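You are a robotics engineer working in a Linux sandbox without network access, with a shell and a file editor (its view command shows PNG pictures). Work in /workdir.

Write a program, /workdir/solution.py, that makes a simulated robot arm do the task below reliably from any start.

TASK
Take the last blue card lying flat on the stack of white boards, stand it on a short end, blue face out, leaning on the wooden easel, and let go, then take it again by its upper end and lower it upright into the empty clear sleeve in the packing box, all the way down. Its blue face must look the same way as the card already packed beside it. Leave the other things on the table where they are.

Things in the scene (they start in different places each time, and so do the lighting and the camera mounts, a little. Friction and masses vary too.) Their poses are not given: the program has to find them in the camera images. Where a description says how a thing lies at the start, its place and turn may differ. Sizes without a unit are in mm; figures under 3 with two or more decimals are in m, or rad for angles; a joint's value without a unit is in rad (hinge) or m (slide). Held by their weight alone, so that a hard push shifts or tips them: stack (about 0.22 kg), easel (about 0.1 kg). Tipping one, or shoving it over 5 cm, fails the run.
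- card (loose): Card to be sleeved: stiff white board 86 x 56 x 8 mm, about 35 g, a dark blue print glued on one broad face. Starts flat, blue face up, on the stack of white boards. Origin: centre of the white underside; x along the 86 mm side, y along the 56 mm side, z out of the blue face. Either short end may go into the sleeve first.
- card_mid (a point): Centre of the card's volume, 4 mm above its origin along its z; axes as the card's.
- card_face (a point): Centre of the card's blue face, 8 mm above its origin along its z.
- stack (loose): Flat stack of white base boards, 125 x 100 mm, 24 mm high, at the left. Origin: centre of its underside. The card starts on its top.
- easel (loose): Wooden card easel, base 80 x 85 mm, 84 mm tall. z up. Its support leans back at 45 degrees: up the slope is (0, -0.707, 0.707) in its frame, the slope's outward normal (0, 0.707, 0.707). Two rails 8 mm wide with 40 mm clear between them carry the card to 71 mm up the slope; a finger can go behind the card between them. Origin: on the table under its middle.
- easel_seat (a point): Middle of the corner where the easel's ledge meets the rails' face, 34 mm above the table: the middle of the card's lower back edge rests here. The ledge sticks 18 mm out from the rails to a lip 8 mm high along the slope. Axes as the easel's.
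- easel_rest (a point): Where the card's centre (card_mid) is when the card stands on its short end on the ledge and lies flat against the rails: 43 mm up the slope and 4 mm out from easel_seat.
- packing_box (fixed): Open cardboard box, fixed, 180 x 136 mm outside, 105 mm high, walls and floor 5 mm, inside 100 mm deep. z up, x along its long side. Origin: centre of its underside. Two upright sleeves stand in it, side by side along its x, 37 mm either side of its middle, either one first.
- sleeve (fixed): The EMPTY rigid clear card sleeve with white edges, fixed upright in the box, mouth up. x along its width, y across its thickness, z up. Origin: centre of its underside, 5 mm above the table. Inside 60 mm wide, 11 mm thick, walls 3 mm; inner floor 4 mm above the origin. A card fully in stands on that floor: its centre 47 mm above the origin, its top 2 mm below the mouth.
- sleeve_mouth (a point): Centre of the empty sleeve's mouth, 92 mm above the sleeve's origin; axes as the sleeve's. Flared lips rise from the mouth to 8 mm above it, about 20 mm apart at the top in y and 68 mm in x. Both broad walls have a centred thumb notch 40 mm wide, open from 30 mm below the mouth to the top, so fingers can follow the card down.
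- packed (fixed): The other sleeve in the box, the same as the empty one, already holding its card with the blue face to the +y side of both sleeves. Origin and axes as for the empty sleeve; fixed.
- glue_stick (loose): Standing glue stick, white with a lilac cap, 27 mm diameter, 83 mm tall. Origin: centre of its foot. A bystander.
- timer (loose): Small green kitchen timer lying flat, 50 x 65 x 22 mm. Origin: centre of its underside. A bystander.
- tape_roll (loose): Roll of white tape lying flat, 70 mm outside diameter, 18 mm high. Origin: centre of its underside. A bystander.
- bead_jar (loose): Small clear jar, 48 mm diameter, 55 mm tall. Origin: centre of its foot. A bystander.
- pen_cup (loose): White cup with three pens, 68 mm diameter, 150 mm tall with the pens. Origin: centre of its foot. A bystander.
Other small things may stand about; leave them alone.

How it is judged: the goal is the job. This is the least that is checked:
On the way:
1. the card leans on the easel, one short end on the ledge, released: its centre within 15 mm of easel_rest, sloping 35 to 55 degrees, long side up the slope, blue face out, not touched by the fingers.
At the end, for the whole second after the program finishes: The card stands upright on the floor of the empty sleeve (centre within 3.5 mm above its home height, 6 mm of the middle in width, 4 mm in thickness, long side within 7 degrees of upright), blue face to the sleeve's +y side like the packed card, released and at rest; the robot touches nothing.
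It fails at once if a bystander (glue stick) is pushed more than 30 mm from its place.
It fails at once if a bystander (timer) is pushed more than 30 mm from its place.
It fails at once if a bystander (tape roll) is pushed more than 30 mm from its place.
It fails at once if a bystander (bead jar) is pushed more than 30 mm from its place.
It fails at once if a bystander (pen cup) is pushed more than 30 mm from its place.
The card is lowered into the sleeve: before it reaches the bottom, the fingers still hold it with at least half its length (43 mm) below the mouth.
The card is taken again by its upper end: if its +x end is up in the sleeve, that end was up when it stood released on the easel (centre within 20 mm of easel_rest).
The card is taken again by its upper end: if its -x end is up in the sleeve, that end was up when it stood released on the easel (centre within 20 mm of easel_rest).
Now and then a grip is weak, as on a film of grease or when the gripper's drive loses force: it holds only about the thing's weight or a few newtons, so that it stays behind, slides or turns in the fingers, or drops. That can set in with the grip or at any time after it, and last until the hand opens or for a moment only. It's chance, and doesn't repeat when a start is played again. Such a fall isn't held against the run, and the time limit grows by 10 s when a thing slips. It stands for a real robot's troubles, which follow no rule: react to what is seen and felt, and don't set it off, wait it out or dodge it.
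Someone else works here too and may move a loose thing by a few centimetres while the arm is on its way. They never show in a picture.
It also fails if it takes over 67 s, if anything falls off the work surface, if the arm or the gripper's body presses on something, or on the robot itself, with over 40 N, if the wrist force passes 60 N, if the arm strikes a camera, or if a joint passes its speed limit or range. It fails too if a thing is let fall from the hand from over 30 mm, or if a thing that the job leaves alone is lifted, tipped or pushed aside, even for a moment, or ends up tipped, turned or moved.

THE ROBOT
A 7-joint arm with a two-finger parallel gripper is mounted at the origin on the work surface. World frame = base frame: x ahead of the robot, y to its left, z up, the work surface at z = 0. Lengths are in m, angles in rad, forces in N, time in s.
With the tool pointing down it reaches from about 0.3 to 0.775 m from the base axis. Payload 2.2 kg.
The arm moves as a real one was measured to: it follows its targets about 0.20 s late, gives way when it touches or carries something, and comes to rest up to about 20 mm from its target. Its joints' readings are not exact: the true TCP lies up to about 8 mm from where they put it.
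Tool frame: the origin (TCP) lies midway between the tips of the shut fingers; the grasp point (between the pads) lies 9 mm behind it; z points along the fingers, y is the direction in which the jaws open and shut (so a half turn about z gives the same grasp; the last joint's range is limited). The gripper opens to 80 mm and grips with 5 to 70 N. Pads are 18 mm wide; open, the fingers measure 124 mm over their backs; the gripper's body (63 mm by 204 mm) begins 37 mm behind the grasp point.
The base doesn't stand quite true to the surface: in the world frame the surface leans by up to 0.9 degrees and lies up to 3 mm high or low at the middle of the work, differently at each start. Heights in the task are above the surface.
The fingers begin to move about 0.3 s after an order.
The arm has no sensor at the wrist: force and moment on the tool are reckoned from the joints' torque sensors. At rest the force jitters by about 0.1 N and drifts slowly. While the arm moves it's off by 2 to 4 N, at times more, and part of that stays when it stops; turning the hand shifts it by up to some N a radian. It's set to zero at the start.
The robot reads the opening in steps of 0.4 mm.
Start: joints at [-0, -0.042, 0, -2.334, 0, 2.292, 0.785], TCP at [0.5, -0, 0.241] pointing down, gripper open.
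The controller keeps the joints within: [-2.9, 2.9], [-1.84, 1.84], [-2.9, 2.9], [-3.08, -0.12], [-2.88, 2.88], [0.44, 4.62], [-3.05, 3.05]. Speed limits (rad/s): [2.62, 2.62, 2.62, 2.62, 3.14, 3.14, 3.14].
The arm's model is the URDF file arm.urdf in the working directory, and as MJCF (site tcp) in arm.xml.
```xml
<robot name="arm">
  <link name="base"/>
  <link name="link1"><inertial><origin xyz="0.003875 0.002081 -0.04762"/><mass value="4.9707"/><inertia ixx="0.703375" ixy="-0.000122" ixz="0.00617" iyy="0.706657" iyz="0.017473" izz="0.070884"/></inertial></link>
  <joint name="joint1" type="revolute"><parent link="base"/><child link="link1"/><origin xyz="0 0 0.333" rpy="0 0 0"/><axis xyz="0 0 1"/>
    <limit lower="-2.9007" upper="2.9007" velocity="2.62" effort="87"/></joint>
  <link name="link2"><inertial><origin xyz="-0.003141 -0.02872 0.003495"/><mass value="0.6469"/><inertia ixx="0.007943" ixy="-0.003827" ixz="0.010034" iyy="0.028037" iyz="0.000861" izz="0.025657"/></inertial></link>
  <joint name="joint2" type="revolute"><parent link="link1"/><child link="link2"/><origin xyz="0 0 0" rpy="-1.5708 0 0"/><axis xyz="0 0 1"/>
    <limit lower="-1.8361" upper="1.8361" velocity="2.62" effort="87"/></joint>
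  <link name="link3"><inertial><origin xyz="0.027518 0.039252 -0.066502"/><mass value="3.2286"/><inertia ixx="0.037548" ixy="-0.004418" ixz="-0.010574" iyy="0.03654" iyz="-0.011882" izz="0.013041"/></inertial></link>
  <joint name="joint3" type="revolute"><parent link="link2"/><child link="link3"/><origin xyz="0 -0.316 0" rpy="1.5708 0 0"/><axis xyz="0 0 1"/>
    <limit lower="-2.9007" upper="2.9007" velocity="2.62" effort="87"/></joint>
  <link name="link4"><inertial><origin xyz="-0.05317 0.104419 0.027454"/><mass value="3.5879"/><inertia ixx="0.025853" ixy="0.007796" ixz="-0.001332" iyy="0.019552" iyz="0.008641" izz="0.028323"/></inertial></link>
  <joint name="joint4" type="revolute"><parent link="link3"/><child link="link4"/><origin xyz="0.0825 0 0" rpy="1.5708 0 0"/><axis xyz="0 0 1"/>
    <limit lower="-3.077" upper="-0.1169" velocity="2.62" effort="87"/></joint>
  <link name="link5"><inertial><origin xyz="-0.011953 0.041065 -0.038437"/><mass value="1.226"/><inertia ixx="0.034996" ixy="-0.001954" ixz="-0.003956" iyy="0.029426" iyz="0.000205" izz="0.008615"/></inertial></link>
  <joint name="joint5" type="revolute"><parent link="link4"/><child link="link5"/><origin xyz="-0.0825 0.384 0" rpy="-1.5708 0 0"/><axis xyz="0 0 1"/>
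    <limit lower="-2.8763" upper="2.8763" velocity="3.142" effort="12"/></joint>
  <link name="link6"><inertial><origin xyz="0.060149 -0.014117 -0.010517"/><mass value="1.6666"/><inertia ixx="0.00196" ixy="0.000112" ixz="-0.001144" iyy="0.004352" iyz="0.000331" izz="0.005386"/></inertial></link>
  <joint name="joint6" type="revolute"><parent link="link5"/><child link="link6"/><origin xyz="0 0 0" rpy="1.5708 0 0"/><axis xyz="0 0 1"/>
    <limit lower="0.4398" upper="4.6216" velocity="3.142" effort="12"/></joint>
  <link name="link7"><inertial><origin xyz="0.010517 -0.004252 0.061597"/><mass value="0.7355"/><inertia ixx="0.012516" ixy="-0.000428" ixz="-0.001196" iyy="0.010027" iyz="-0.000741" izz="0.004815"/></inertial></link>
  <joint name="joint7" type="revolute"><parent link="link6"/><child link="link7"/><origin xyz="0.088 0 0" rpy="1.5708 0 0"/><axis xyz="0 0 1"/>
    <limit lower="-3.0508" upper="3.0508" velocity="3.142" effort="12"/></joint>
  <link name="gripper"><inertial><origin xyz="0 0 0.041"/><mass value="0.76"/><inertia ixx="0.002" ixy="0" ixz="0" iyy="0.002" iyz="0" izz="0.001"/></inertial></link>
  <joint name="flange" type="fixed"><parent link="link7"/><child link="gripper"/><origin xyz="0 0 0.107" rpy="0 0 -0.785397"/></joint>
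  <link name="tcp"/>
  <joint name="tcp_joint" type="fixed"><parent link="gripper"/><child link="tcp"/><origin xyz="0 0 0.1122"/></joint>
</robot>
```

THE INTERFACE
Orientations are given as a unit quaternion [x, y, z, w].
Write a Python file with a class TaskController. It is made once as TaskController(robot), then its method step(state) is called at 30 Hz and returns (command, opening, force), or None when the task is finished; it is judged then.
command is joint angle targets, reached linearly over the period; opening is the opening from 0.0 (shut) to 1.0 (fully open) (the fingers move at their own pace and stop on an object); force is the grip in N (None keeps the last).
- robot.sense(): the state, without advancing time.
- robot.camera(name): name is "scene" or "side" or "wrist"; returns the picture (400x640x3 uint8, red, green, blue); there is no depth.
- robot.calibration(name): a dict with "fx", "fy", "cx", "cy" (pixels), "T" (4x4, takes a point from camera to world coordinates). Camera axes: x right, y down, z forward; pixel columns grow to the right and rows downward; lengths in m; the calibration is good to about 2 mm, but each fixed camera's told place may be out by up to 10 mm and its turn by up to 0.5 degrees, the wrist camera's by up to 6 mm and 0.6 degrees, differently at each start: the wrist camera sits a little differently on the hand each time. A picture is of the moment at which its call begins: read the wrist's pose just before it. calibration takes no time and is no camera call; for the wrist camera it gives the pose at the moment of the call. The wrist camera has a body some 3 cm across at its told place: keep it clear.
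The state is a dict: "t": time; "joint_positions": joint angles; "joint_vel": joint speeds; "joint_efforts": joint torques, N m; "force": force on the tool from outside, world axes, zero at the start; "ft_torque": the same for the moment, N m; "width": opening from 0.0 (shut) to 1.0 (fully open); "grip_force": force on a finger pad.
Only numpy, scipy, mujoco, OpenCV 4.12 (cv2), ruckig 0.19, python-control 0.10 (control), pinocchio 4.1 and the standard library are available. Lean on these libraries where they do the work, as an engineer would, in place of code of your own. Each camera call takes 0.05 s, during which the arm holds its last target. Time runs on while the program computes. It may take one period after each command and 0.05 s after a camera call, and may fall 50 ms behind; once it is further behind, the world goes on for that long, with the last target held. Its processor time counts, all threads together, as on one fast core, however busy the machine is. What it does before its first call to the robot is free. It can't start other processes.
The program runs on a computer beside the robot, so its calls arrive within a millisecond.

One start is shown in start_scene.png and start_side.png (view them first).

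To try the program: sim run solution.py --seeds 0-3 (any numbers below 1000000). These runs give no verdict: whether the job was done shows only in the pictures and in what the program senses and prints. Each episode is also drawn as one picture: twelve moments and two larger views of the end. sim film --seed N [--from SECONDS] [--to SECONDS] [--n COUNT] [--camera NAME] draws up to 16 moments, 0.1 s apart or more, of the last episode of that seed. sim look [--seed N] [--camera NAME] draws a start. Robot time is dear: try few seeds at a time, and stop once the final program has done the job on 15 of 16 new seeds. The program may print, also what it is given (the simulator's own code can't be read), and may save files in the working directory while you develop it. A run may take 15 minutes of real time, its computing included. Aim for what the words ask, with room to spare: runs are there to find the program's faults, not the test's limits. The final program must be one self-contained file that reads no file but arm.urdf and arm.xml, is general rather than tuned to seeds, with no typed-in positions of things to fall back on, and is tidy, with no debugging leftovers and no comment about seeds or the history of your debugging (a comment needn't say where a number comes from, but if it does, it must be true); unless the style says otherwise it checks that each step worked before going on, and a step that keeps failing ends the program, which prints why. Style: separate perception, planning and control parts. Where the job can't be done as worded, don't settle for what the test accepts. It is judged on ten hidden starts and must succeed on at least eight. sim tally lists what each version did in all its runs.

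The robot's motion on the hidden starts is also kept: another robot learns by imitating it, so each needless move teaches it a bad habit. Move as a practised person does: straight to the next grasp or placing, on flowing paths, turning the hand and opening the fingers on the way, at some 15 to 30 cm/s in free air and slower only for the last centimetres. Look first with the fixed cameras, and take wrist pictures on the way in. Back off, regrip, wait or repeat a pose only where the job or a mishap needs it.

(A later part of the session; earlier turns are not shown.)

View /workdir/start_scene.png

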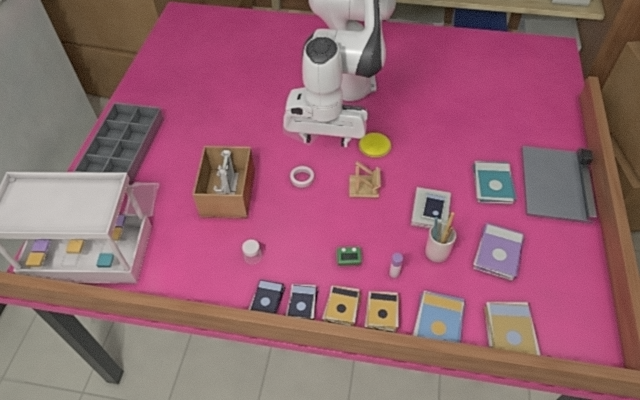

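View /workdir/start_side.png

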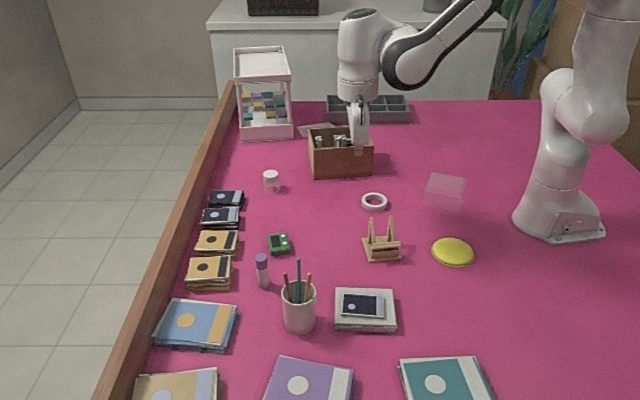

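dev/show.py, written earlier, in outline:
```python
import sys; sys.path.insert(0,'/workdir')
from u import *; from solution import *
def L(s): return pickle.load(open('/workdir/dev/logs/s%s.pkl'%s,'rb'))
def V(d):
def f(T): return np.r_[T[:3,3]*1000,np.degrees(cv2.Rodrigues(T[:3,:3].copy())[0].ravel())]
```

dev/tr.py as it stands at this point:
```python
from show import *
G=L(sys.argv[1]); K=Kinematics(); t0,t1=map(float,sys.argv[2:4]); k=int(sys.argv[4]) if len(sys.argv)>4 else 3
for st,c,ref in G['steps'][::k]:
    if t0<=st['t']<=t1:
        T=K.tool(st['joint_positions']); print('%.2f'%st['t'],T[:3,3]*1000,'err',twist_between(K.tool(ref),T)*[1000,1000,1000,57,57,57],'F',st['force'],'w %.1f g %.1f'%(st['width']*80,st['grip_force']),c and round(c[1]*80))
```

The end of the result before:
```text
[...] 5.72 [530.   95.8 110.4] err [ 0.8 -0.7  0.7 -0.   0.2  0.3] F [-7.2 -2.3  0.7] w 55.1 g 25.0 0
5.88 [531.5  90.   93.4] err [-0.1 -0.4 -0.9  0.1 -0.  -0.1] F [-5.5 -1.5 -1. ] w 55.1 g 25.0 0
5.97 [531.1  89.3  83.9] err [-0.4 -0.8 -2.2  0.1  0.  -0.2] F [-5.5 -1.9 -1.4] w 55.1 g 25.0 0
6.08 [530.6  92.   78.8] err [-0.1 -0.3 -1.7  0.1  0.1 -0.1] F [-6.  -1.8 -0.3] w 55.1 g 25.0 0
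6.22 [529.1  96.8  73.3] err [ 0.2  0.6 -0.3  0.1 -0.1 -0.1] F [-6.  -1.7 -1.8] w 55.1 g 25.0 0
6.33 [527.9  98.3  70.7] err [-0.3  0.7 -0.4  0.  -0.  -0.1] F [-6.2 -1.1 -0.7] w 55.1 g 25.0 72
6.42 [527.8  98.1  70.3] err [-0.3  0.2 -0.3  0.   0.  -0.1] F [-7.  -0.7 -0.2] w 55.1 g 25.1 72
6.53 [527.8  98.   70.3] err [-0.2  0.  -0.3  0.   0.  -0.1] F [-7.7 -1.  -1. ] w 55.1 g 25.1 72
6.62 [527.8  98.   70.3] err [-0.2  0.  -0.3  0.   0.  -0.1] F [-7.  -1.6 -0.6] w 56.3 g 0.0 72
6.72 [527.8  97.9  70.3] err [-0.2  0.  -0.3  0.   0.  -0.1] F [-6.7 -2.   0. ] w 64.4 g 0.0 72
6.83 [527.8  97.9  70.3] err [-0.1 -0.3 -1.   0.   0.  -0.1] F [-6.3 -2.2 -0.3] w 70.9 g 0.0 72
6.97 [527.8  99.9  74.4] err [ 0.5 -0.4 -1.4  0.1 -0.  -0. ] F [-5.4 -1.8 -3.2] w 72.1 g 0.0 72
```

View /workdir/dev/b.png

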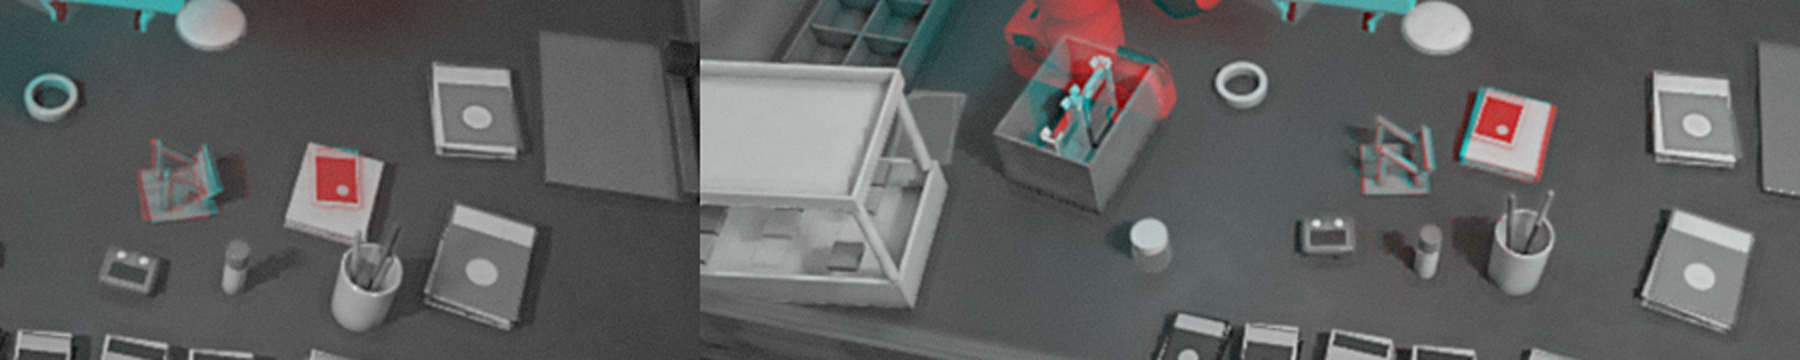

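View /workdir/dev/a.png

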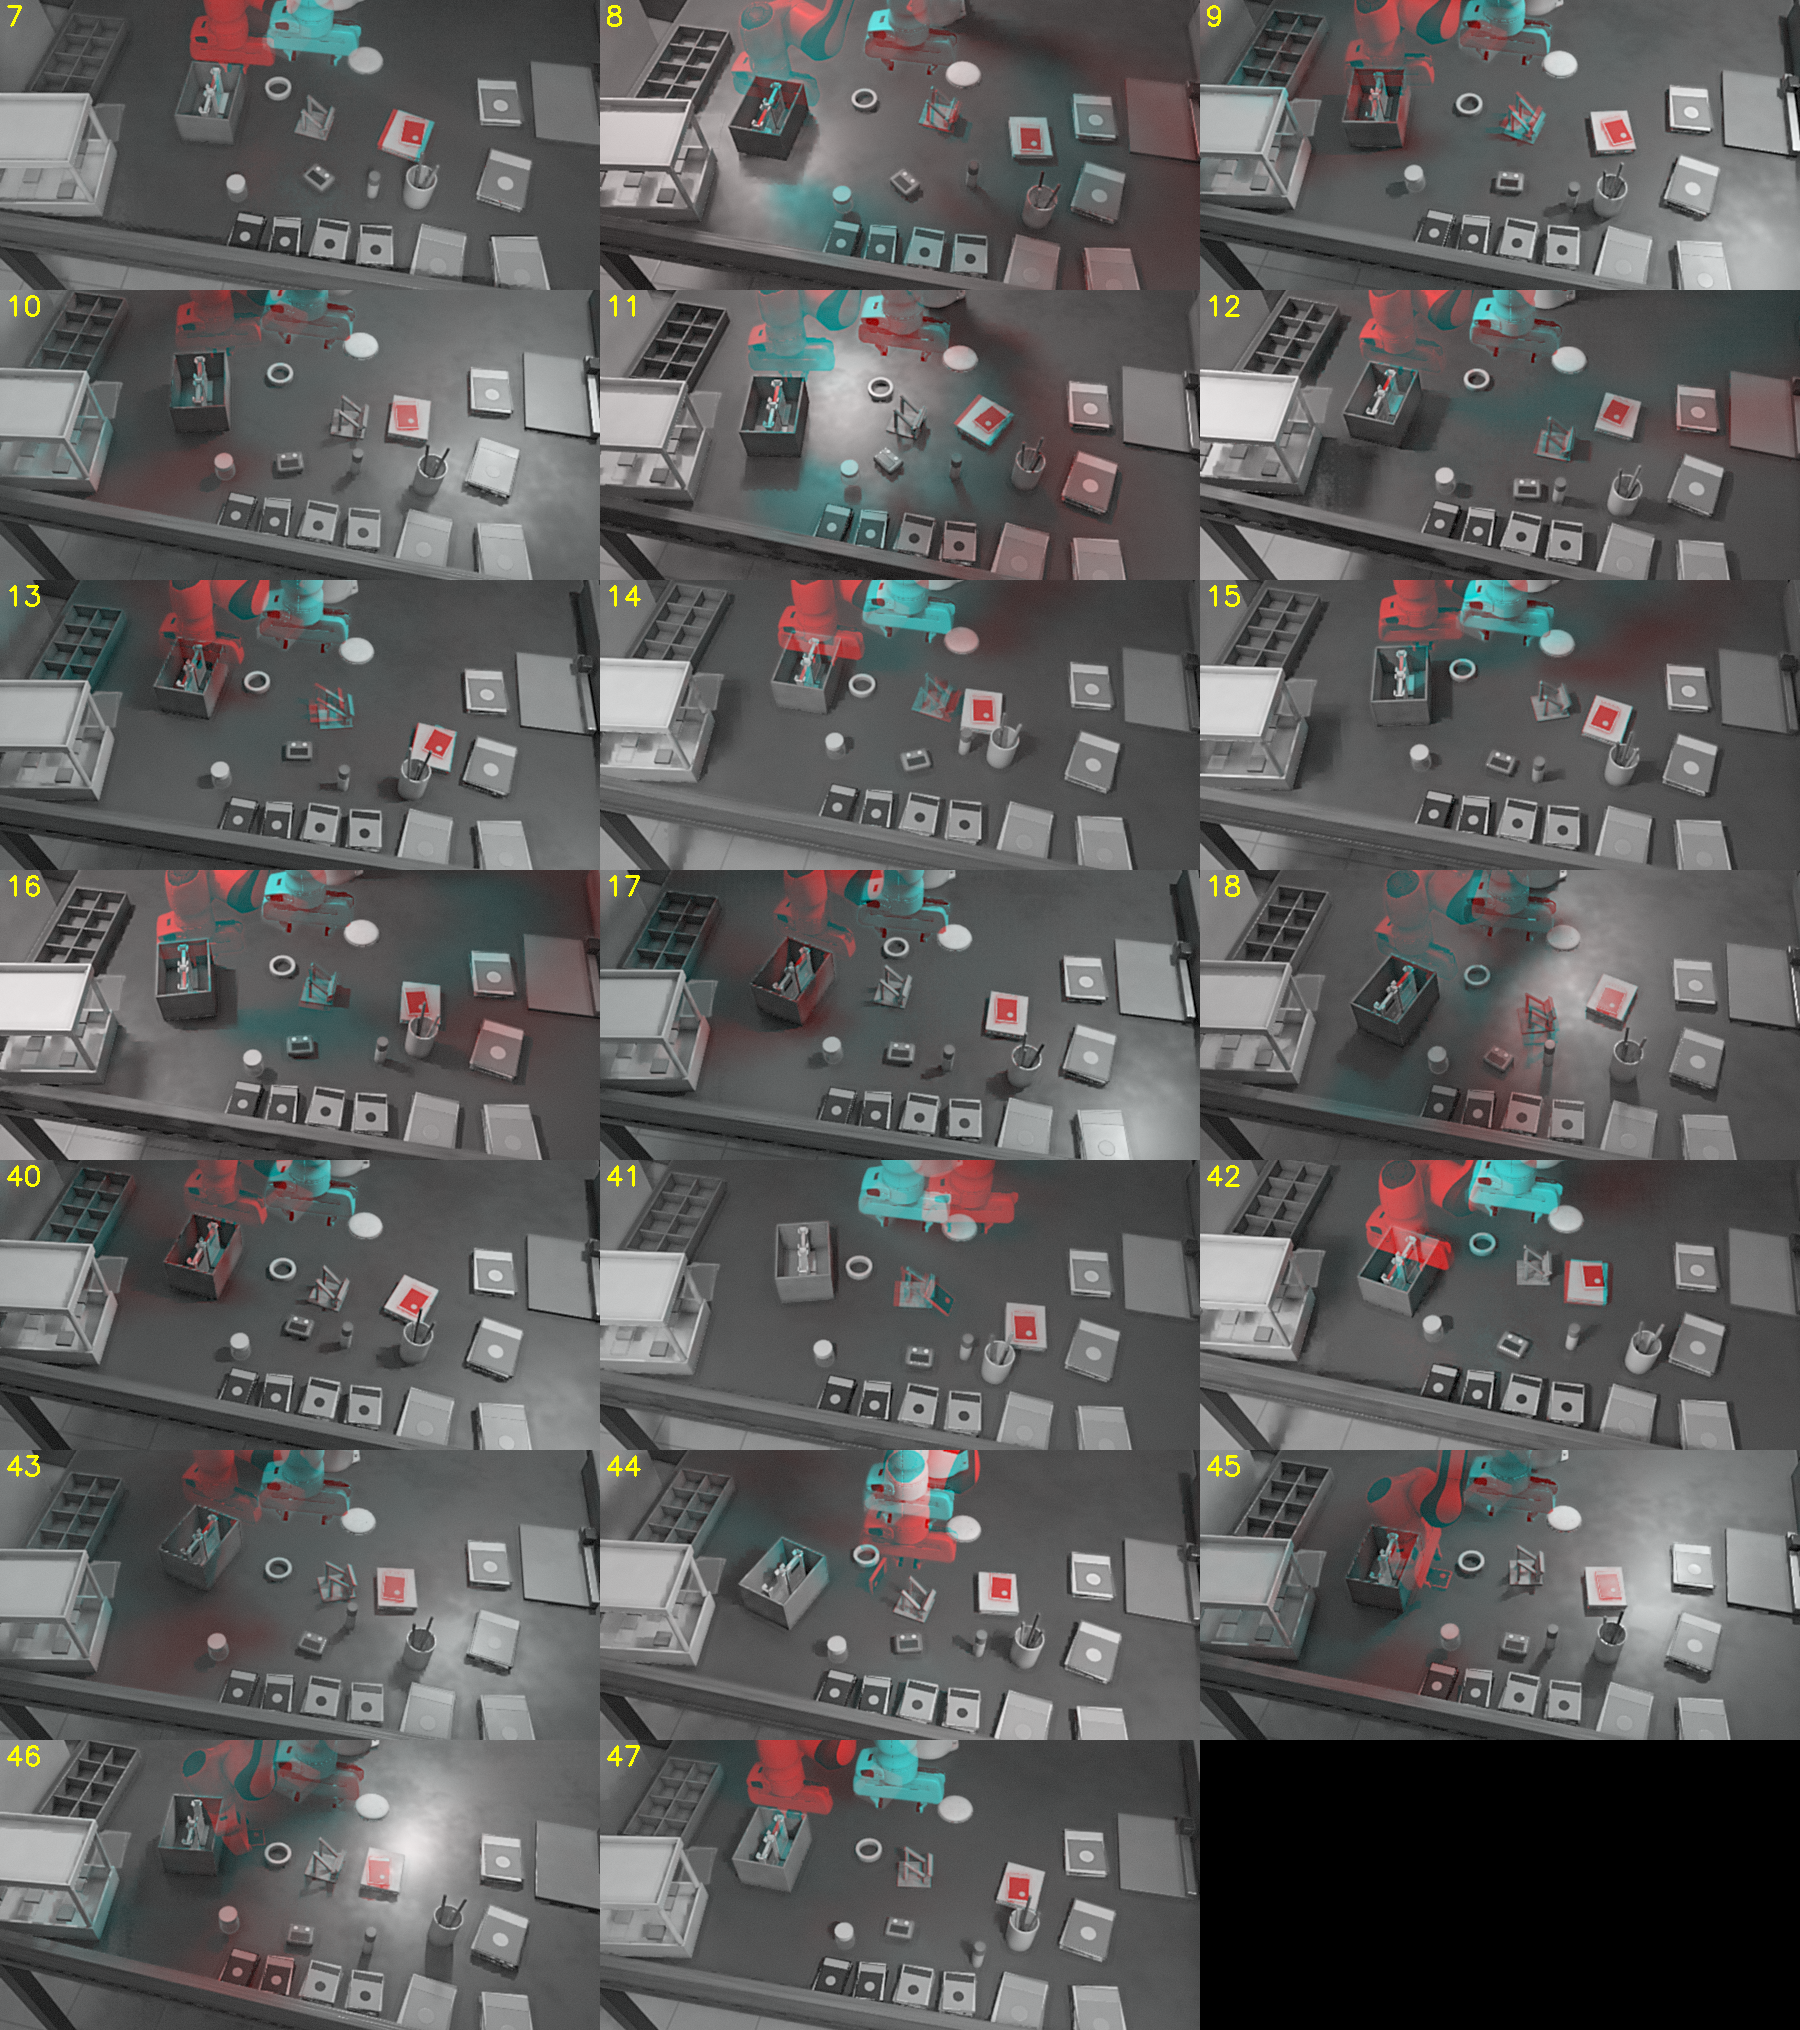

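```bash
cd /workdir && cat > dev/pk.py <<'E'
from show import *
K=Kinematics()
for s in sys.argv[1:]:
    G=L(s); S=G['steps']; C=G['calls']
    i=next(i for i,(st,c,r) in enumerate(S) if c and c[1]==0)
    t=S[i][0]['t']; ly=[c for c in C if c['n']=='see_lying_card' and c['r'] and G['views'][c['v']]['t']<t]
    T=K.tool(S[i+7][0]['joint_positions']); card=ly[-1]['card']
    F=np.array([st['force'] for st,c,r in S]); g=np.array([st['grip_force'] for st,c,r in S])
    fl=[c for c in C if c['n']=='see_card_held_flat' and c['note']]
    h=inv(fl[1]['held'])
    print('%3s'%s,'cardz',np.array([c['card'][2,3]*1000 for c in ly[-4:]]),'easelz %.1f'%(ly[-1]['easel'][2,3]*1000),'tip in card',(inv(card)@T)[:3,3]*1000,'held tipz %.1f'%(h[2,3]*1000),'dFz %.1f'%(F[i+3:i+8,2].mean()-F[i-12:i-6,2].mean()),'g',g[i-2:i+17:3])
E
OMP_NUM_THREADS=1 python dev/pk.py $(seq 0 30) $(seq 40 47)
```

```text
Traceback (most recent call last):
  File "/workdir/dev/pk.py", line 7, in <module>
    T=K.tool(S[i+7][0]['joint_positions']); card=ly[-1]['card']
                                                 ~~^^^^
IndexError: list index out of range
```

```bash
cd /workdir && OMP_NUM_THREADS=1 python dev/pk.py $(seq 7 30) $(seq 40 47)
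```

```text
  7 cardz [27.4 27.9 28.2 28.5] easelz 2.8 tip in card [-0.4  0.2  3.8] held tipz 3.7 dFz 1.5 g [0.  0.3 0.4 0.6 0.8 0.9 1.4]
  8 cardz [22.  23.4 24.  24.7] easelz -0.3 tip in card [ 0.6 -0.7  4.3] held tipz 4.8 dFz 1.0 g [0.  0.6 0.7 0.8 0.6 0.6 0.5]
  9 cardz [22.5 23.1 23.4 24. ] easelz 2.0 tip in card [ 0.4 -0.5  4.6] held tipz 4.3 dFz 1.9 g [0.  1.1 0.8 0.9 0.8 0.7 0.7]
 10 cardz [29.1 29.  28.6 29. ] easelz 4.3 tip in card [ 0.6 -0.3  4.5] held tipz 4.7 dFz 2.2 g [0.  2.6 0.9 1.  0.7 0.5 0.4]
 11 cardz [18.9 17.4 19.  19.4] easelz -2.6 tip in card [-0.3 -0.6  4.4] held tipz 3.8 dFz 0.7 g [0.  1.7 0.6 0.5 0.6 0.6 1.1]
 12 cardz [20.6 21.  21.  21.3] easelz 0.9 tip in card [ 0.8 -0.   4.6] held tipz 4.8 dFz 1.4 g [0.  1.2 0.6 0.6 0.5 0.6 0.6]
 13 cardz [27.8 27.8 27.3 27.6] easelz 0.6 tip in card [ 0.1 -0.2  3.9] held tipz 4.1 dFz 1.2 g [0.  0.7 0.3 0.2 0.2 0.5 0.8]
 14 cardz [19.3 21.4 22.  22.3] easelz -1.4 tip in card [ 0.7 -0.9  5. ] held tipz 5.1 dFz 2.8 g [0.  1.5 1.5 1.5 1.3 1.  1. ]
 15 cardz [11.4 19.8 23.3 23.6] easelz -3.9 tip in card [1.1 0.9 6. ] held tipz 5.1 dFz 1.3 g [0.  1.  1.1 1.3 0.9 0.8 0.7]
 16 cardz [23.5 25.3 25.7 25.7] easelz 5.0 tip in card [-0.2 -0.2  4.9] held tipz 4.7 dFz 0.2 g [0.  0.6 0.5 0.5 0.6 0.7 0.7]
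 17 cardz [29.5 29.1 28.6 28.9] easelz 2.9 tip in card [ 1.  -0.4  4.6] held tipz 4.5 dFz 0.1 g [0.  1.2 0.8 0.9 0.7 0.6 0.5]
 18 cardz [22.1 23.9 24.7 24.7] easelz 2.4 tip in card [0.7 0.2 5. ] held tipz 4.5 dFz 2.3 g [0.  1.5 1.1 1.1 0.9 0.9 0.8]
 19 cardz [21.3 23.2 25.8 26.3] easelz -1.3 tip in card [ 1.7 -0.2  4.6] held tipz 3.9 dFz 3.4 g [0.  1.2 1.  1.  0.8 0.6 0.6]
 20 cardz [19.  21.1 21.6 21.6] easelz -1.4 tip in card [-0.1 -0.4  4.2] held tipz 4.1 dFz 0.5 g [0.  0.5 0.4 0.4 0.3 0.4 0.4]
 21 cardz [21.5 23.2 24.1 24.3] easelz 4.8 tip in card [-0.7  0.5  5.1] held tipz 4.9 dFz 1.6 g [0.  1.  0.5 0.6 0.7 0.7 0.7]
 22 cardz [19.3 20.7 21.3 21.8] easelz 0.3 tip in card [ 0.8 -1.   5.1] held tipz 5.4 dFz 0.9 g [0.  1.9 1.8 2.  2.7 1.4 1.3]
 23 cardz [22.4 23.2 23.5 23.7] easelz 2.3 tip in card [1.  0.1 4.5] held tipz 4.9 dFz 2.0 g [0.  2.1 1.6 1.5 2.1 1.7 1.7]
 24 cardz [25.  25.3 25.1 25.3] easelz -1.3 tip in card [0.9 0.6 4.6] held tipz 4.6 dFz 3.5 g [0.  2.4 1.7 1.8 1.3 1.  1. ]
 25 cardz [22.1 23.7 24.  24.1] easelz 0.4 tip in card [ 0.8 -0.6  5.1] held tipz 5.2 dFz 2.6 g [0.  1.2 1.2 1.2 0.9 0.7 0.7]
 26 cardz [14.9 20.5 21.7 20.3] easelz -0.8 tip in card [ 0.3 -0.3  5.5] held tipz 4.9 dFz 1.5 g [0.  0.5 0.4 0.5 0.4 0.4 0.4]
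 27 cardz [27.  28.1 28.4 28.8] easelz 1.9 tip in card [ 1.4 -0.7  5.4] held tipz 5.2 dFz 1.6 g [1.8 1.3 1.3 1.3 0.8 0.5 0.6]
 28 cardz [24.6 26.2 26.5 27. ] easelz 3.6 tip in card [ 1.3 -1.   5.1] held tipz 5.1 dFz 1.3 g [0.  1.  1.1 1.1 0.8 0.6 0.6]
 29 cardz [18.7 18.  19.3 19.9] easelz -1.1 tip in card [0.6 1.2 4.4] held tipz 4.1 dFz 4.7 g [0.  1.4 1.7 1.7 3.8 4.4 5.1]
 30 cardz [15.1 16.3 18.2 18.9] easelz -4.3 tip in card [0.8 0.7 4.1] held tipz 4.0 dFz 4.9 g [0.  2.6 1.8 1.8 3.  2.  2.2]
 40 cardz [23.1 23.7 23.9 24.8] easelz 1.8 tip in card [0.4 0.3 4.4] held tipz 4.5 dFz 1.3 g [0.  0.4 0.4 0.4 0.4 1.  0.9]
 41 cardz [24.  23.9 23.8 22.7] easelz 4.4 tip in card [-0.4 -0.2  5.4] held tipz 4.9 dFz 0.5 g [0.  0.  0.1 0.1 0.2 0.1 0.1]
 42 cardz [21.3 28.  28.1 28.3] easelz 2.6 tip in card [-0.  -0.2  5. ] held tipz 4.7 dFz -0.4 g [0.6 0.8 0.4 0.3 0.4 0.4 0.9]
 43 cardz [20.6 20.6 20.6 25. ] easelz 1.4 tip in card [ 0.  -0.1  5.3] held tipz 4.7 dFz 1.2 g [0.  0.1 0.  0.  0.  0.  0. ]
 44 cardz [18.6 17.1 17.8] easelz -1.9 tip in card [-0.7 -0.2  5. ] held tipz 4.6 dFz 1.4 g [0.  1.  0.8 0.8 0.9 0.9 0.9]
 45 cardz [20.9 27.2 27.6 27.4] easelz 3.9 tip in card [ 0.1 -0.6  5. ] held tipz 4.9 dFz -1.5 g [0.  0.2 0.2 0.2 0.2 0.1 0.1]
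 46 cardz [20.1 20.1 22.3 22.7] easelz 0.7 tip in card [-0.  -0.2  4.4] held tipz 4.4 dFz 0.5 g [0.  0.  0.  0.  0.  0.1 0.1]
 47 cardz [19.4 19.4 20. ] easelz -0.2 tip in card [ 0.5 -0.4  6.2] held tipz 5.7 dFz 2.0 g [0.  1.2 1.  1.  0.8 0.6 0.6]
```

```bash
cd /workdir && cat > dev/when.py <<'E'
import sys,subprocess,cv2,numpy as np
out=[]
for s in sys.argv[1:]:
    row=[]
    for a,b in((0,3),(3,7.5),(7.5,13)):
        p=subprocess.run(['sim','film','--seed',s,'--n','2','--camera','scene','--from',str(a),'--to',str(b)],capture_output=True,text=True).stdout.split()[-1]
        im=cv2.imread(p); A,B=im[:,:600,1],im[:,600:,1]
        d=cv2.resize(np.dstack([A,A,B])[170:300,260:460],None,fx=3,fy=3,interpolation=cv2.INTER_CUBIC); cv2.putText(d,'%s %s-%s'%(s,a,b),(5,25),0,.9,(0,255,255),2); row.append(d)
    out.append(np.hstack(row))
cv2.imwrite('dev/a.png',np.vstack(out))
E
python dev/when.py 28 29 47; OMP_NUM_THREADS=1 python dev/tr.py 29 7.5 10.5 3
```

View /workdir/dev/a.png

```text
7.58 [528.   95.2 111. ] err [ 0.6 -0.4 -0.4  0.3  0.1 -0.8] F [-5.5  1.7  0.1] w 67.5 g 0.0 36
7.67 [529.1  92.4 115.3] err [ 1.1 -0.3 -0.4  0.1 -0.1 -0.2] F [-5.   1.2 -0. ] w 57.8 g 0.0 36
7.78 [529.4  89.3 119.6] err [ 0.4  1.7 -2.3 -2.  -1.1  3.2] F [-5.6  1.8  0.4] w 48.2 g 0.0 36
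7.92 [530.6  83.  125.8] err [ 0.9 -0.8  0.3 -0.   0.  -0.5] F [-2.8  3.   1.3] w 37.0 g 0.0 36
8.03 [531.5  78.1 127.7] err [ 0.9 -1.2  0.4 -0.2  0.  -0.4] F [-2.3  2.4  2.4] w 36.2 g 0.0 36
8.18 [532.9  69.6 125.9] err [ 0.5 -0.4 -0.2 -0.   0.2 -0.7] F [-2.2  5.2  1.8] w 35.9 g 0.0 36
8.28 [533.9  61.6 123.8] err [ 0.4 -1.5 -0.9 -0.2  0.1 -0.3] F [-1.6  1.7  2.9] w 35.9 g 0.0 36
8.38 [534.5  54.4 121.3] err [ 0.2 -1.3 -0.8 -0.2  0.2 -0.4] F [-0.9  3.   1.8] w 35.9 g 0.0 36
8.53 [534.1  49.7 112.2] err [-0.2 -1.1 -0.6 -0.   0.3 -0.5] F [-0.8  1.3  2.6] w 35.9 g 0.0 36
8.62 [532.7  52.4 104.6] err [-0.2 -0.8 -1.1 -0.1  0.1 -0.2] F [0.2 1.3 1.9] w 35.9 g 0.0 36
8.72 [530.9  56.9 100.1] err [ 1.2 -1.6  1.7 -0.2 -0.1 -0. ] F [-0.2  1.3  3. ] w 35.9 g 0.0 36
8.88 [528.2  63.6  93.3] err [-0.1  0.3  0.2 -0.4 -0.1  0.2] F [-0.2  1.9  4.4] w 35.9 g 0.0 36
8.97 [526.7  68.2  87.8] err [-0.1 -0.6  0.2 -0.3 -0.1  0.1] F [-1.3  0.9  2.9] w 35.9 g 0.0 36
9.12 [525.1  74.3  80.9] err [ 0.  -1.1 -0.5 -0.3 -0.1  0. ] F [-0.5  2.2  3.5] w 35.9 g 0.0 36
9.22 [524.5  76.5  79. ] err [-0.1 -0.7 -0.9 -0.3 -0.   0.1] F [0.2 3.  2.4] w 35.9 g 0.0 0
9.32 [524.5  76.6  79. ] err [-0.  -0.7 -0.7 -0.2 -0.   0.1] F [-0.6  3.2  2.5] w 35.9 g 0.0 0
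9.43 [524.5  76.6  79. ] err [-0.  -0.7 -0.7 -0.2 -0.   0.1] F [-0.8  2.7  3.2] w 35.9 g 0.0 0
9.53 [524.5  76.6  79. ] err [-0.  -0.7 -0.7 -0.2 -0.   0.1] F [-1.2  2.6  2.9] w 32.8 g 0.0 0
9.62 [524.6  76.6  79. ] err [-0.  -0.7 -0.7 -0.2 -0.   0.1] F [-0.7  2.4  2.8] w 23.5 g 0.0 0
9.72 [524.5  76.6  79. ] err [-0.  -0.7 -0.7 -0.2 -0.   0.1] F [-0.8  1.4  9.8] w 13.9 g 3.5 0
9.82 [524.7  78.3  81.8] err [ 0.1  1.   2.1  0.1 -0.   0.1] F [0.2 2.  3.8] w 7.7 g 24.9 0
9.93 [525.3  77.7  81.3] err [ 0.6  0.6  0.9 -0.  -0.1  0. ] F [-0.4  1.7  3.1] w 7.7 g 24.9 0
10.07 [525.6  75.3  83.5] err [ 0.5 -0.2 -1.7 -0.3 -0.1  0. ] F [-1.8  3.1  0.4] w 7.7 g 24.9 0
10.18 [526.5  70.5  92.1] err [ 0.2 -0.7 -3.4 -0.3  0.1  0.1] F [-1.1  1.6 -0.1] w 7.7 g 24.9 0
10.32 [531.2  53.3 118.4] err [ 1.8 -2.8 -2.3 -0.5  0.1 -0.2] F [0.4 1.  1.7] w 7.7 g 24.9 0
10.43 [534.4  41.6 143.4] err [ 2.1 -0.1  1.1 -0.1 -0.1 -0.1] F [0.4 2.1 2.5] w 7.7 g 24.9 0
```

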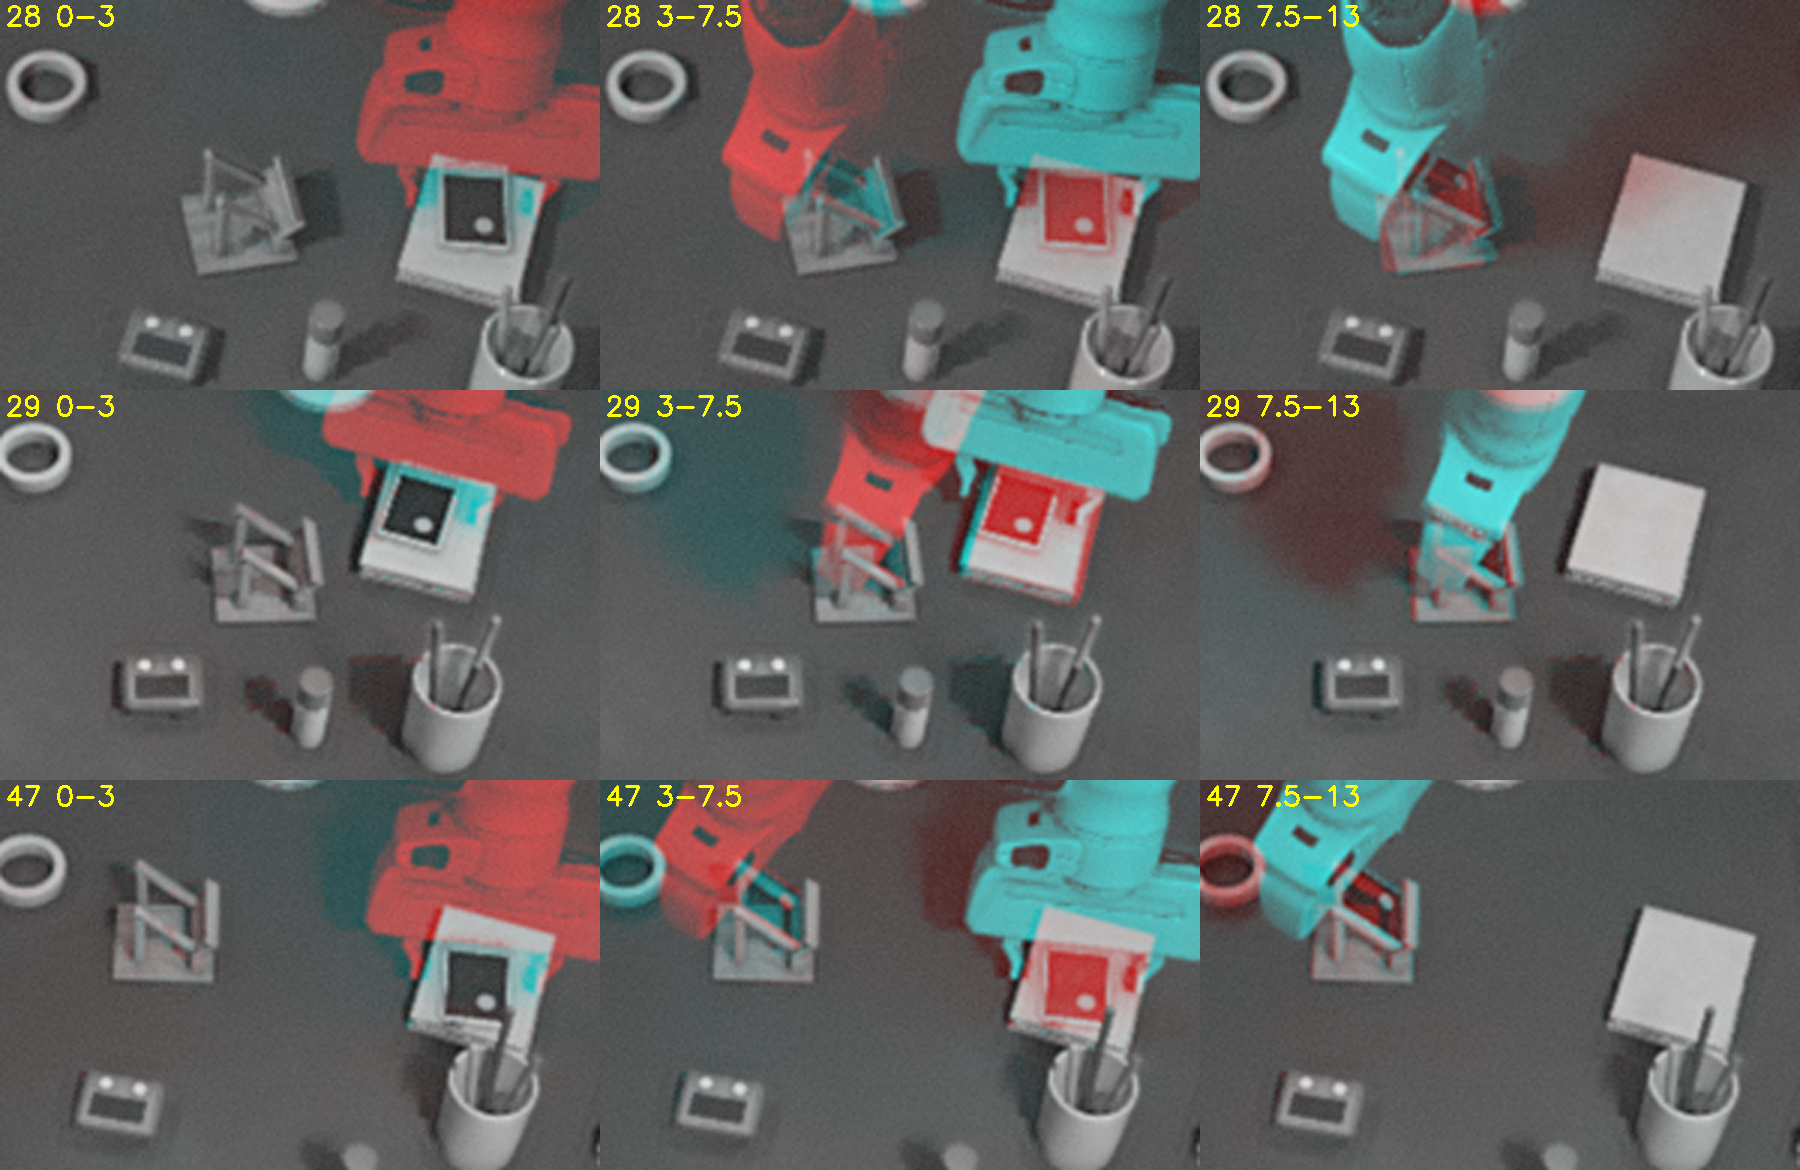

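```bash
cd /workdir && cat > dev/pk2.py <<'E'
from show import *
K=Kinematics()
for s in sys.argv[1:]:
    G=L(s); S=G['steps']; C=G['calls']
    I=[i for i in range(1,len(S)) if S[i][1] and S[i][1][1]==0 and S[i-1][1][1]>0 and S[i][0]['width']*80<76]
    if not I: continue
    i=I[0]; t=S[i][0]['t']; on=[c for c in C if c['n']=='see_card_on_easel' and G['views'][c['v']]['t']<t]
    if not on: continue
    F=np.array([st['force'] for st,c,r in S]); g=np.array([st['grip_force'] for st,c,r in S]); w=np.array([st['width']*80 for st,c,r in S])
    j=i+np.argmax(g[i:]>20); seat=(on[-1]['easel']@SEAT); R=seat[:3,:3]
    P=lambda k:(inv(seat)@K.tool(S[k][0]['joint_positions']))[:3,3]*1000
    d=(F[i+8:j+12]-F[i+6])@R
    print('%3s'%s,'w0 %.0f'%w[i],'tcp',P(i+7),'move',P(j+1)-P(i+7),'touch w %.1f'%w[i+np.argmax(g[i:]>.2)],'Fmax',d[:j-i-6].max(0),'Fmin',d[:j-i-6].min(0),'then',P(j+6),P(j+9),P(j+12))
E
OMP_NUM_THREADS=1 python dev/pk2.py $(seq 7 30) $(seq 40 47)
```

```text
  7 w0 48 tcp [ 2.  54.6  7. ] move [-0.1 -0.4  0.9] touch w 7.7 Fmax [ 1.1 -0.2  1. ] Fmin [ 0.  -2.1 -0.1] then [ 1.3 56.9  8.8] [ 1.  64.6 11.5] [ 0.9 79.8 17.1]
  8 w0 36 tcp [-2.6 67.6  3.4] move [-0.7  0.5  2.4] touch w 7.7 Fmax [ 1.  -0.5  0.6] Fmin [-0.9 -1.6 -1. ] then [-2.7 70.3  5.1] [-2.8 77.3  7. ] [-5.3 92.5 11.1]
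  9 w0 36 tcp [ 0.  68.4  2. ] move [-1.   1.1  4.2] touch w 13.9 Fmax [0.7 9.1 8.8] Fmin [-1.3 -1.  -1.5] then [-0.8 71.4  4.8] [-0.2 78.   6.3] [-2.1 92.2 10.8]
 10 w0 36 tcp [-0.2 67.6  3.3] move [-0.5  0.2  2.2] touch w 7.7 Fmax [1.6 0.7 0.1] Fmin [-1.1 -1.1 -1.6] then [-0.6 70.1  5.2] [-0.4 77.2  6.9] [-0.1 92.7 11. ]
 11 w0 36 tcp [ 1.6 54.1  2.6] move [-0.5  0.1  1.8] touch w 7.7 Fmax [ 2.3 -0.4  5.6] Fmin [ 0.6 -2.1 -0.3] then [ 0.8 56.7  4.1] [ 0.8 64.1  6.1] [-0.3 79.4 11.1]
 12 w0 36 tcp [ 0.7 67.   2.9] move [-0.4  0.3  2.3] touch w 7.7 Fmax [0.3 0.9 3.8] Fmin [-0.8 -2.2  0.4] then [ 0.4 69.6  4.4] [ 0.5 76.7  5.8] [ 0.1 92.2  9.1]
 13 w0 36 tcp [ 1.1 67.8  0.8] move [-1.   0.9  3.6] touch w 13.9 Fmax [0.1 1.1 7.1] Fmin [-1.1 -0.2 -0.1] then [ 0.3 70.5  3. ] [ 0.9 77.1  4.7] [ 1.7 92.6  8.8]
 14 w0 36 tcp [ 2.  67.2  2.4] move [-0.4  0.3  3.1] touch w 10.4 Fmax [ 1.1  8.2 11.1] Fmin [-1.4 -0.7 -0.1] then [ 1.9 69.9  4.4] [ 2.1 76.8  6.1] [ 0.7 91.7 10.9]
 15 w0 36 tcp [-0.1 67.4  2.5] move [-0.3  0.5  2.2] touch w 10.4 Fmax [0.3 0.4 2.4] Fmin [-1.2 -1.2 -0.2] then [-0.6 70.2  4.5] [-0.3 77.   6.5] [ 1.1 92.3 10.9]
 16 w0 36 tcp [ 0.5 67.3  1.4] move [-0.8  0.5  3.3] touch w 10.4 Fmax [ 0.7  7.6 11.1] Fmin [-0.8 -0.7 -0.7] then [-0.4 70.2  3.6] [-0.1 77.1  5.5] [-1.1 92.4 10. ]
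 17 w0 60 tcp [ 0.9 68.3 10.4] move [-0.3  0.1  0.8] touch w 8.1 Fmax [1.1 2.6 2.3] Fmin [ 0.7 -1.3 -0.3] then [-0.  71.2 12.5] [-0.  78.4 14.9] [-0.2 93.4 20. ]
 18 w0 36 tcp [ 2.1 67.1  1.1] move [-0.7  1.1  4.4] touch w 17.0 Fmax [1.5 3.4 5.1] Fmin [ 0.4 -0.9 -1. ] then [ 1.2 69.9  4.1] [ 2.3 76.2  4.3] [ 3.7 90.4  7.5]
 19 w0 36 tcp [ 0.2 67.3  2.9] move [-0.5  0.3  2.4] touch w 10.4 Fmax [1.6 8.5 9.4] Fmin [-0.8 -0.9 -0.1] then [-0.3 69.8  4.6] [-0.1 76.8  6.6] [-1.4 91.9 11.1]
 20 w0 36 tcp [-0.1 67.3  2.7] move [-0.4  0.4  3.1] touch w 10.4 Fmax [1.8 2.6 5.5] Fmin [-0.1 -0.8 -0.3] then [-0.5 69.8  4.7] [-0.3 76.7  6.4] [-2.8 91.5 10.3]
 21 w0 36 tcp [ 1.1 55.1 -0.1] move [-0.8  1.4  4.5] touch w 17.0 Fmax [1.3 6.2 8. ] Fmin [-0.6 -2.9 -0.6] then [ 0.1 58.5  2.9] [ 0.9 64.9  3.9] [-0.8 79.9  7.9]
 22 w0 36 tcp [ 0.6 67.3  2.7] move [-0.4  0.4  3. ] touch w 10.4 Fmax [1.9 3.2 4.5] Fmin [-0.2 -0.9 -0.4] then [ 0.5 69.7  4.5] [ 0.7 76.6  6.1] [-1.  91.3 10.4]
 23 w0 36 tcp [ 0.8 67.6  1.4] move [-0.5  1.2  3.8] touch w 13.9 Fmax [0.7 4.2 7. ] Fmin [-0.8 -0.7 -0.4] then [ 0.6 70.6  3.6] [ 1.4 77.3  4.7] [ 1.3 92.8  7.5]
 24 w0 36 tcp [ 0.7 67.4  3. ] move [-0.2  0.2  2.3] touch w 10.4 Fmax [1.5 8.  6.6] Fmin [-0.3 -1.7  0.2] then [ 0.6 69.7  4.6] [ 0.7 76.7  6.5] [-1.6 91.7 11.2]
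 25 w0 36 tcp [ 0.3 67.2  2.3] move [-0.4  0.3  2.2] touch w 10.4 Fmax [ 2.   6.8 10.4] Fmin [-0.4 -1.3 -0.1] then [-0.3 69.6  3.9] [-0.1 76.3  6.1] [-0.8 91.8 11. ]
 26 w0 72 tcp [ 0.6 66.2 16.1] move [-0.2 -0.   0.3] touch w 7.7 Fmax [0.8 1.7 2.1] Fmin [-0.8 -0.3 -0.3] then [ 0.  68.4 18.1] [-0.1 75.8 20.4] [-1.4 91.1 25.5]
 27 w0 36 tcp [ 1.4 67.4  2.8] move [-0.6  0.4  3.2] touch w 10.4 Fmax [2.1 4.  5.1] Fmin [-0.2 -1.2 -0.1] then [ 0.9 69.9  4.8] [ 1.3 76.8  6.4] [ 0.6 92.3  9.8]
 28 w0 36 tcp [ 2.9 68.5  0.4] move [-1.5  0.9  4.9] touch w 17.0 Fmax [2.9 6.2 9.3] Fmin [-0.5 -1.1 -0.1] then [ 1.6 71.2  3.9] [ 2.5 77.6  3.9] [ 4.3 92.7  6.4]
 29 w0 36 tcp [ 1.4 66.5  1.6] move [-0.5  0.9  3.1] touch w 13.9 Fmax [0.9 5.9 3.6] Fmin [-0.3 -0.5 -0.5] then [ 0.6 69.4  3.4] [ 1.  76.2  5. ] [ 1.3 92.   8.2]
 30 w0 36 tcp [ 0.1 66.7  2.5] move [-0.4  0.7  2.8] touch w 10.4 Fmax [0.8 4.9 8.6] Fmin [-0.4 -1.3  0.2] then [ 0.1 69.6  4.2] [ 0.4 76.5  6.1] [-1.9 91.7 10.4]
 40 w0 36 tcp [-1.1 67.4  3. ] move [-0.4  0.5  3. ] touch w 10.4 Fmax [0.1 3.6 4.7] Fmin [-1.2 -0.  -0.8] then [-1.2 69.8  4.9] [-0.8 76.7  6.6] [-0.8 91.9 11. ]
 42 w0 36 tcp [ 0.3 67.6  3. ] move [-0.2  0.2  2.1] touch w 10.4 Fmax [1.9 8.2 8.7] Fmin [ 0.3 -2.4 -0.3] then [-0.2 69.9  4.5] [-0.3 76.7  6.6] [-1.3 92.2 10.6]
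 43 w0 36 tcp [ 1.1 66.9  1.7] move [-0.7  0.6  3.2] touch w 13.9 Fmax [0.5 6.3 4.8] Fmin [-1.  -0.  -0.5] then [ 0.1 69.4  3.9] [ 0.7 76.   5.5] [ 2.6 90.4  9.6]
 44 w0 36 tcp [ 1.1 66.5  2.2] move [-0.4  0.7  3.2] touch w 13.9 Fmax [2.  1.6 3.7] Fmin [ 0.1 -0.8 -0.5] then [ 0.9 69.1  4.1] [ 1.3 75.9  5.4] [-0.6 91.1  9.3]
 45 w0 36 tcp [ 1.1 66.8  2. ] move [-0.5  0.4  2.4] touch w 10.4 Fmax [2.6 5.9 8.7] Fmin [ 0.4 -0.6 -0.2] then [ 0.3 69.4  3.8] [ 0.4 76.3  5.8] [ 0.1 92.   9.8]
 46 w0 36 tcp [ 0.8 67.3  3. ] move [-0.4  0.5  2.9] touch w 10.4 Fmax [0.7 3.  4.5] Fmin [-1.5 -0.9 -1.4] then [ 0.4 69.8  4.9] [ 0.9 76.6  6.6] [ 0.7 92.  10.8]
 47 w0 36 tcp [ 1.7 66.8  1.8] move [-0.6  1.2  3.1] touch w 13.9 Fmax [1.3 8.1 7.5] Fmin [ 0.1 -1.6 -0.6] then [ 0.8 70.   3.6] [ 1.3 76.7  5.4] [ 2.1 92.2  9.6]
```

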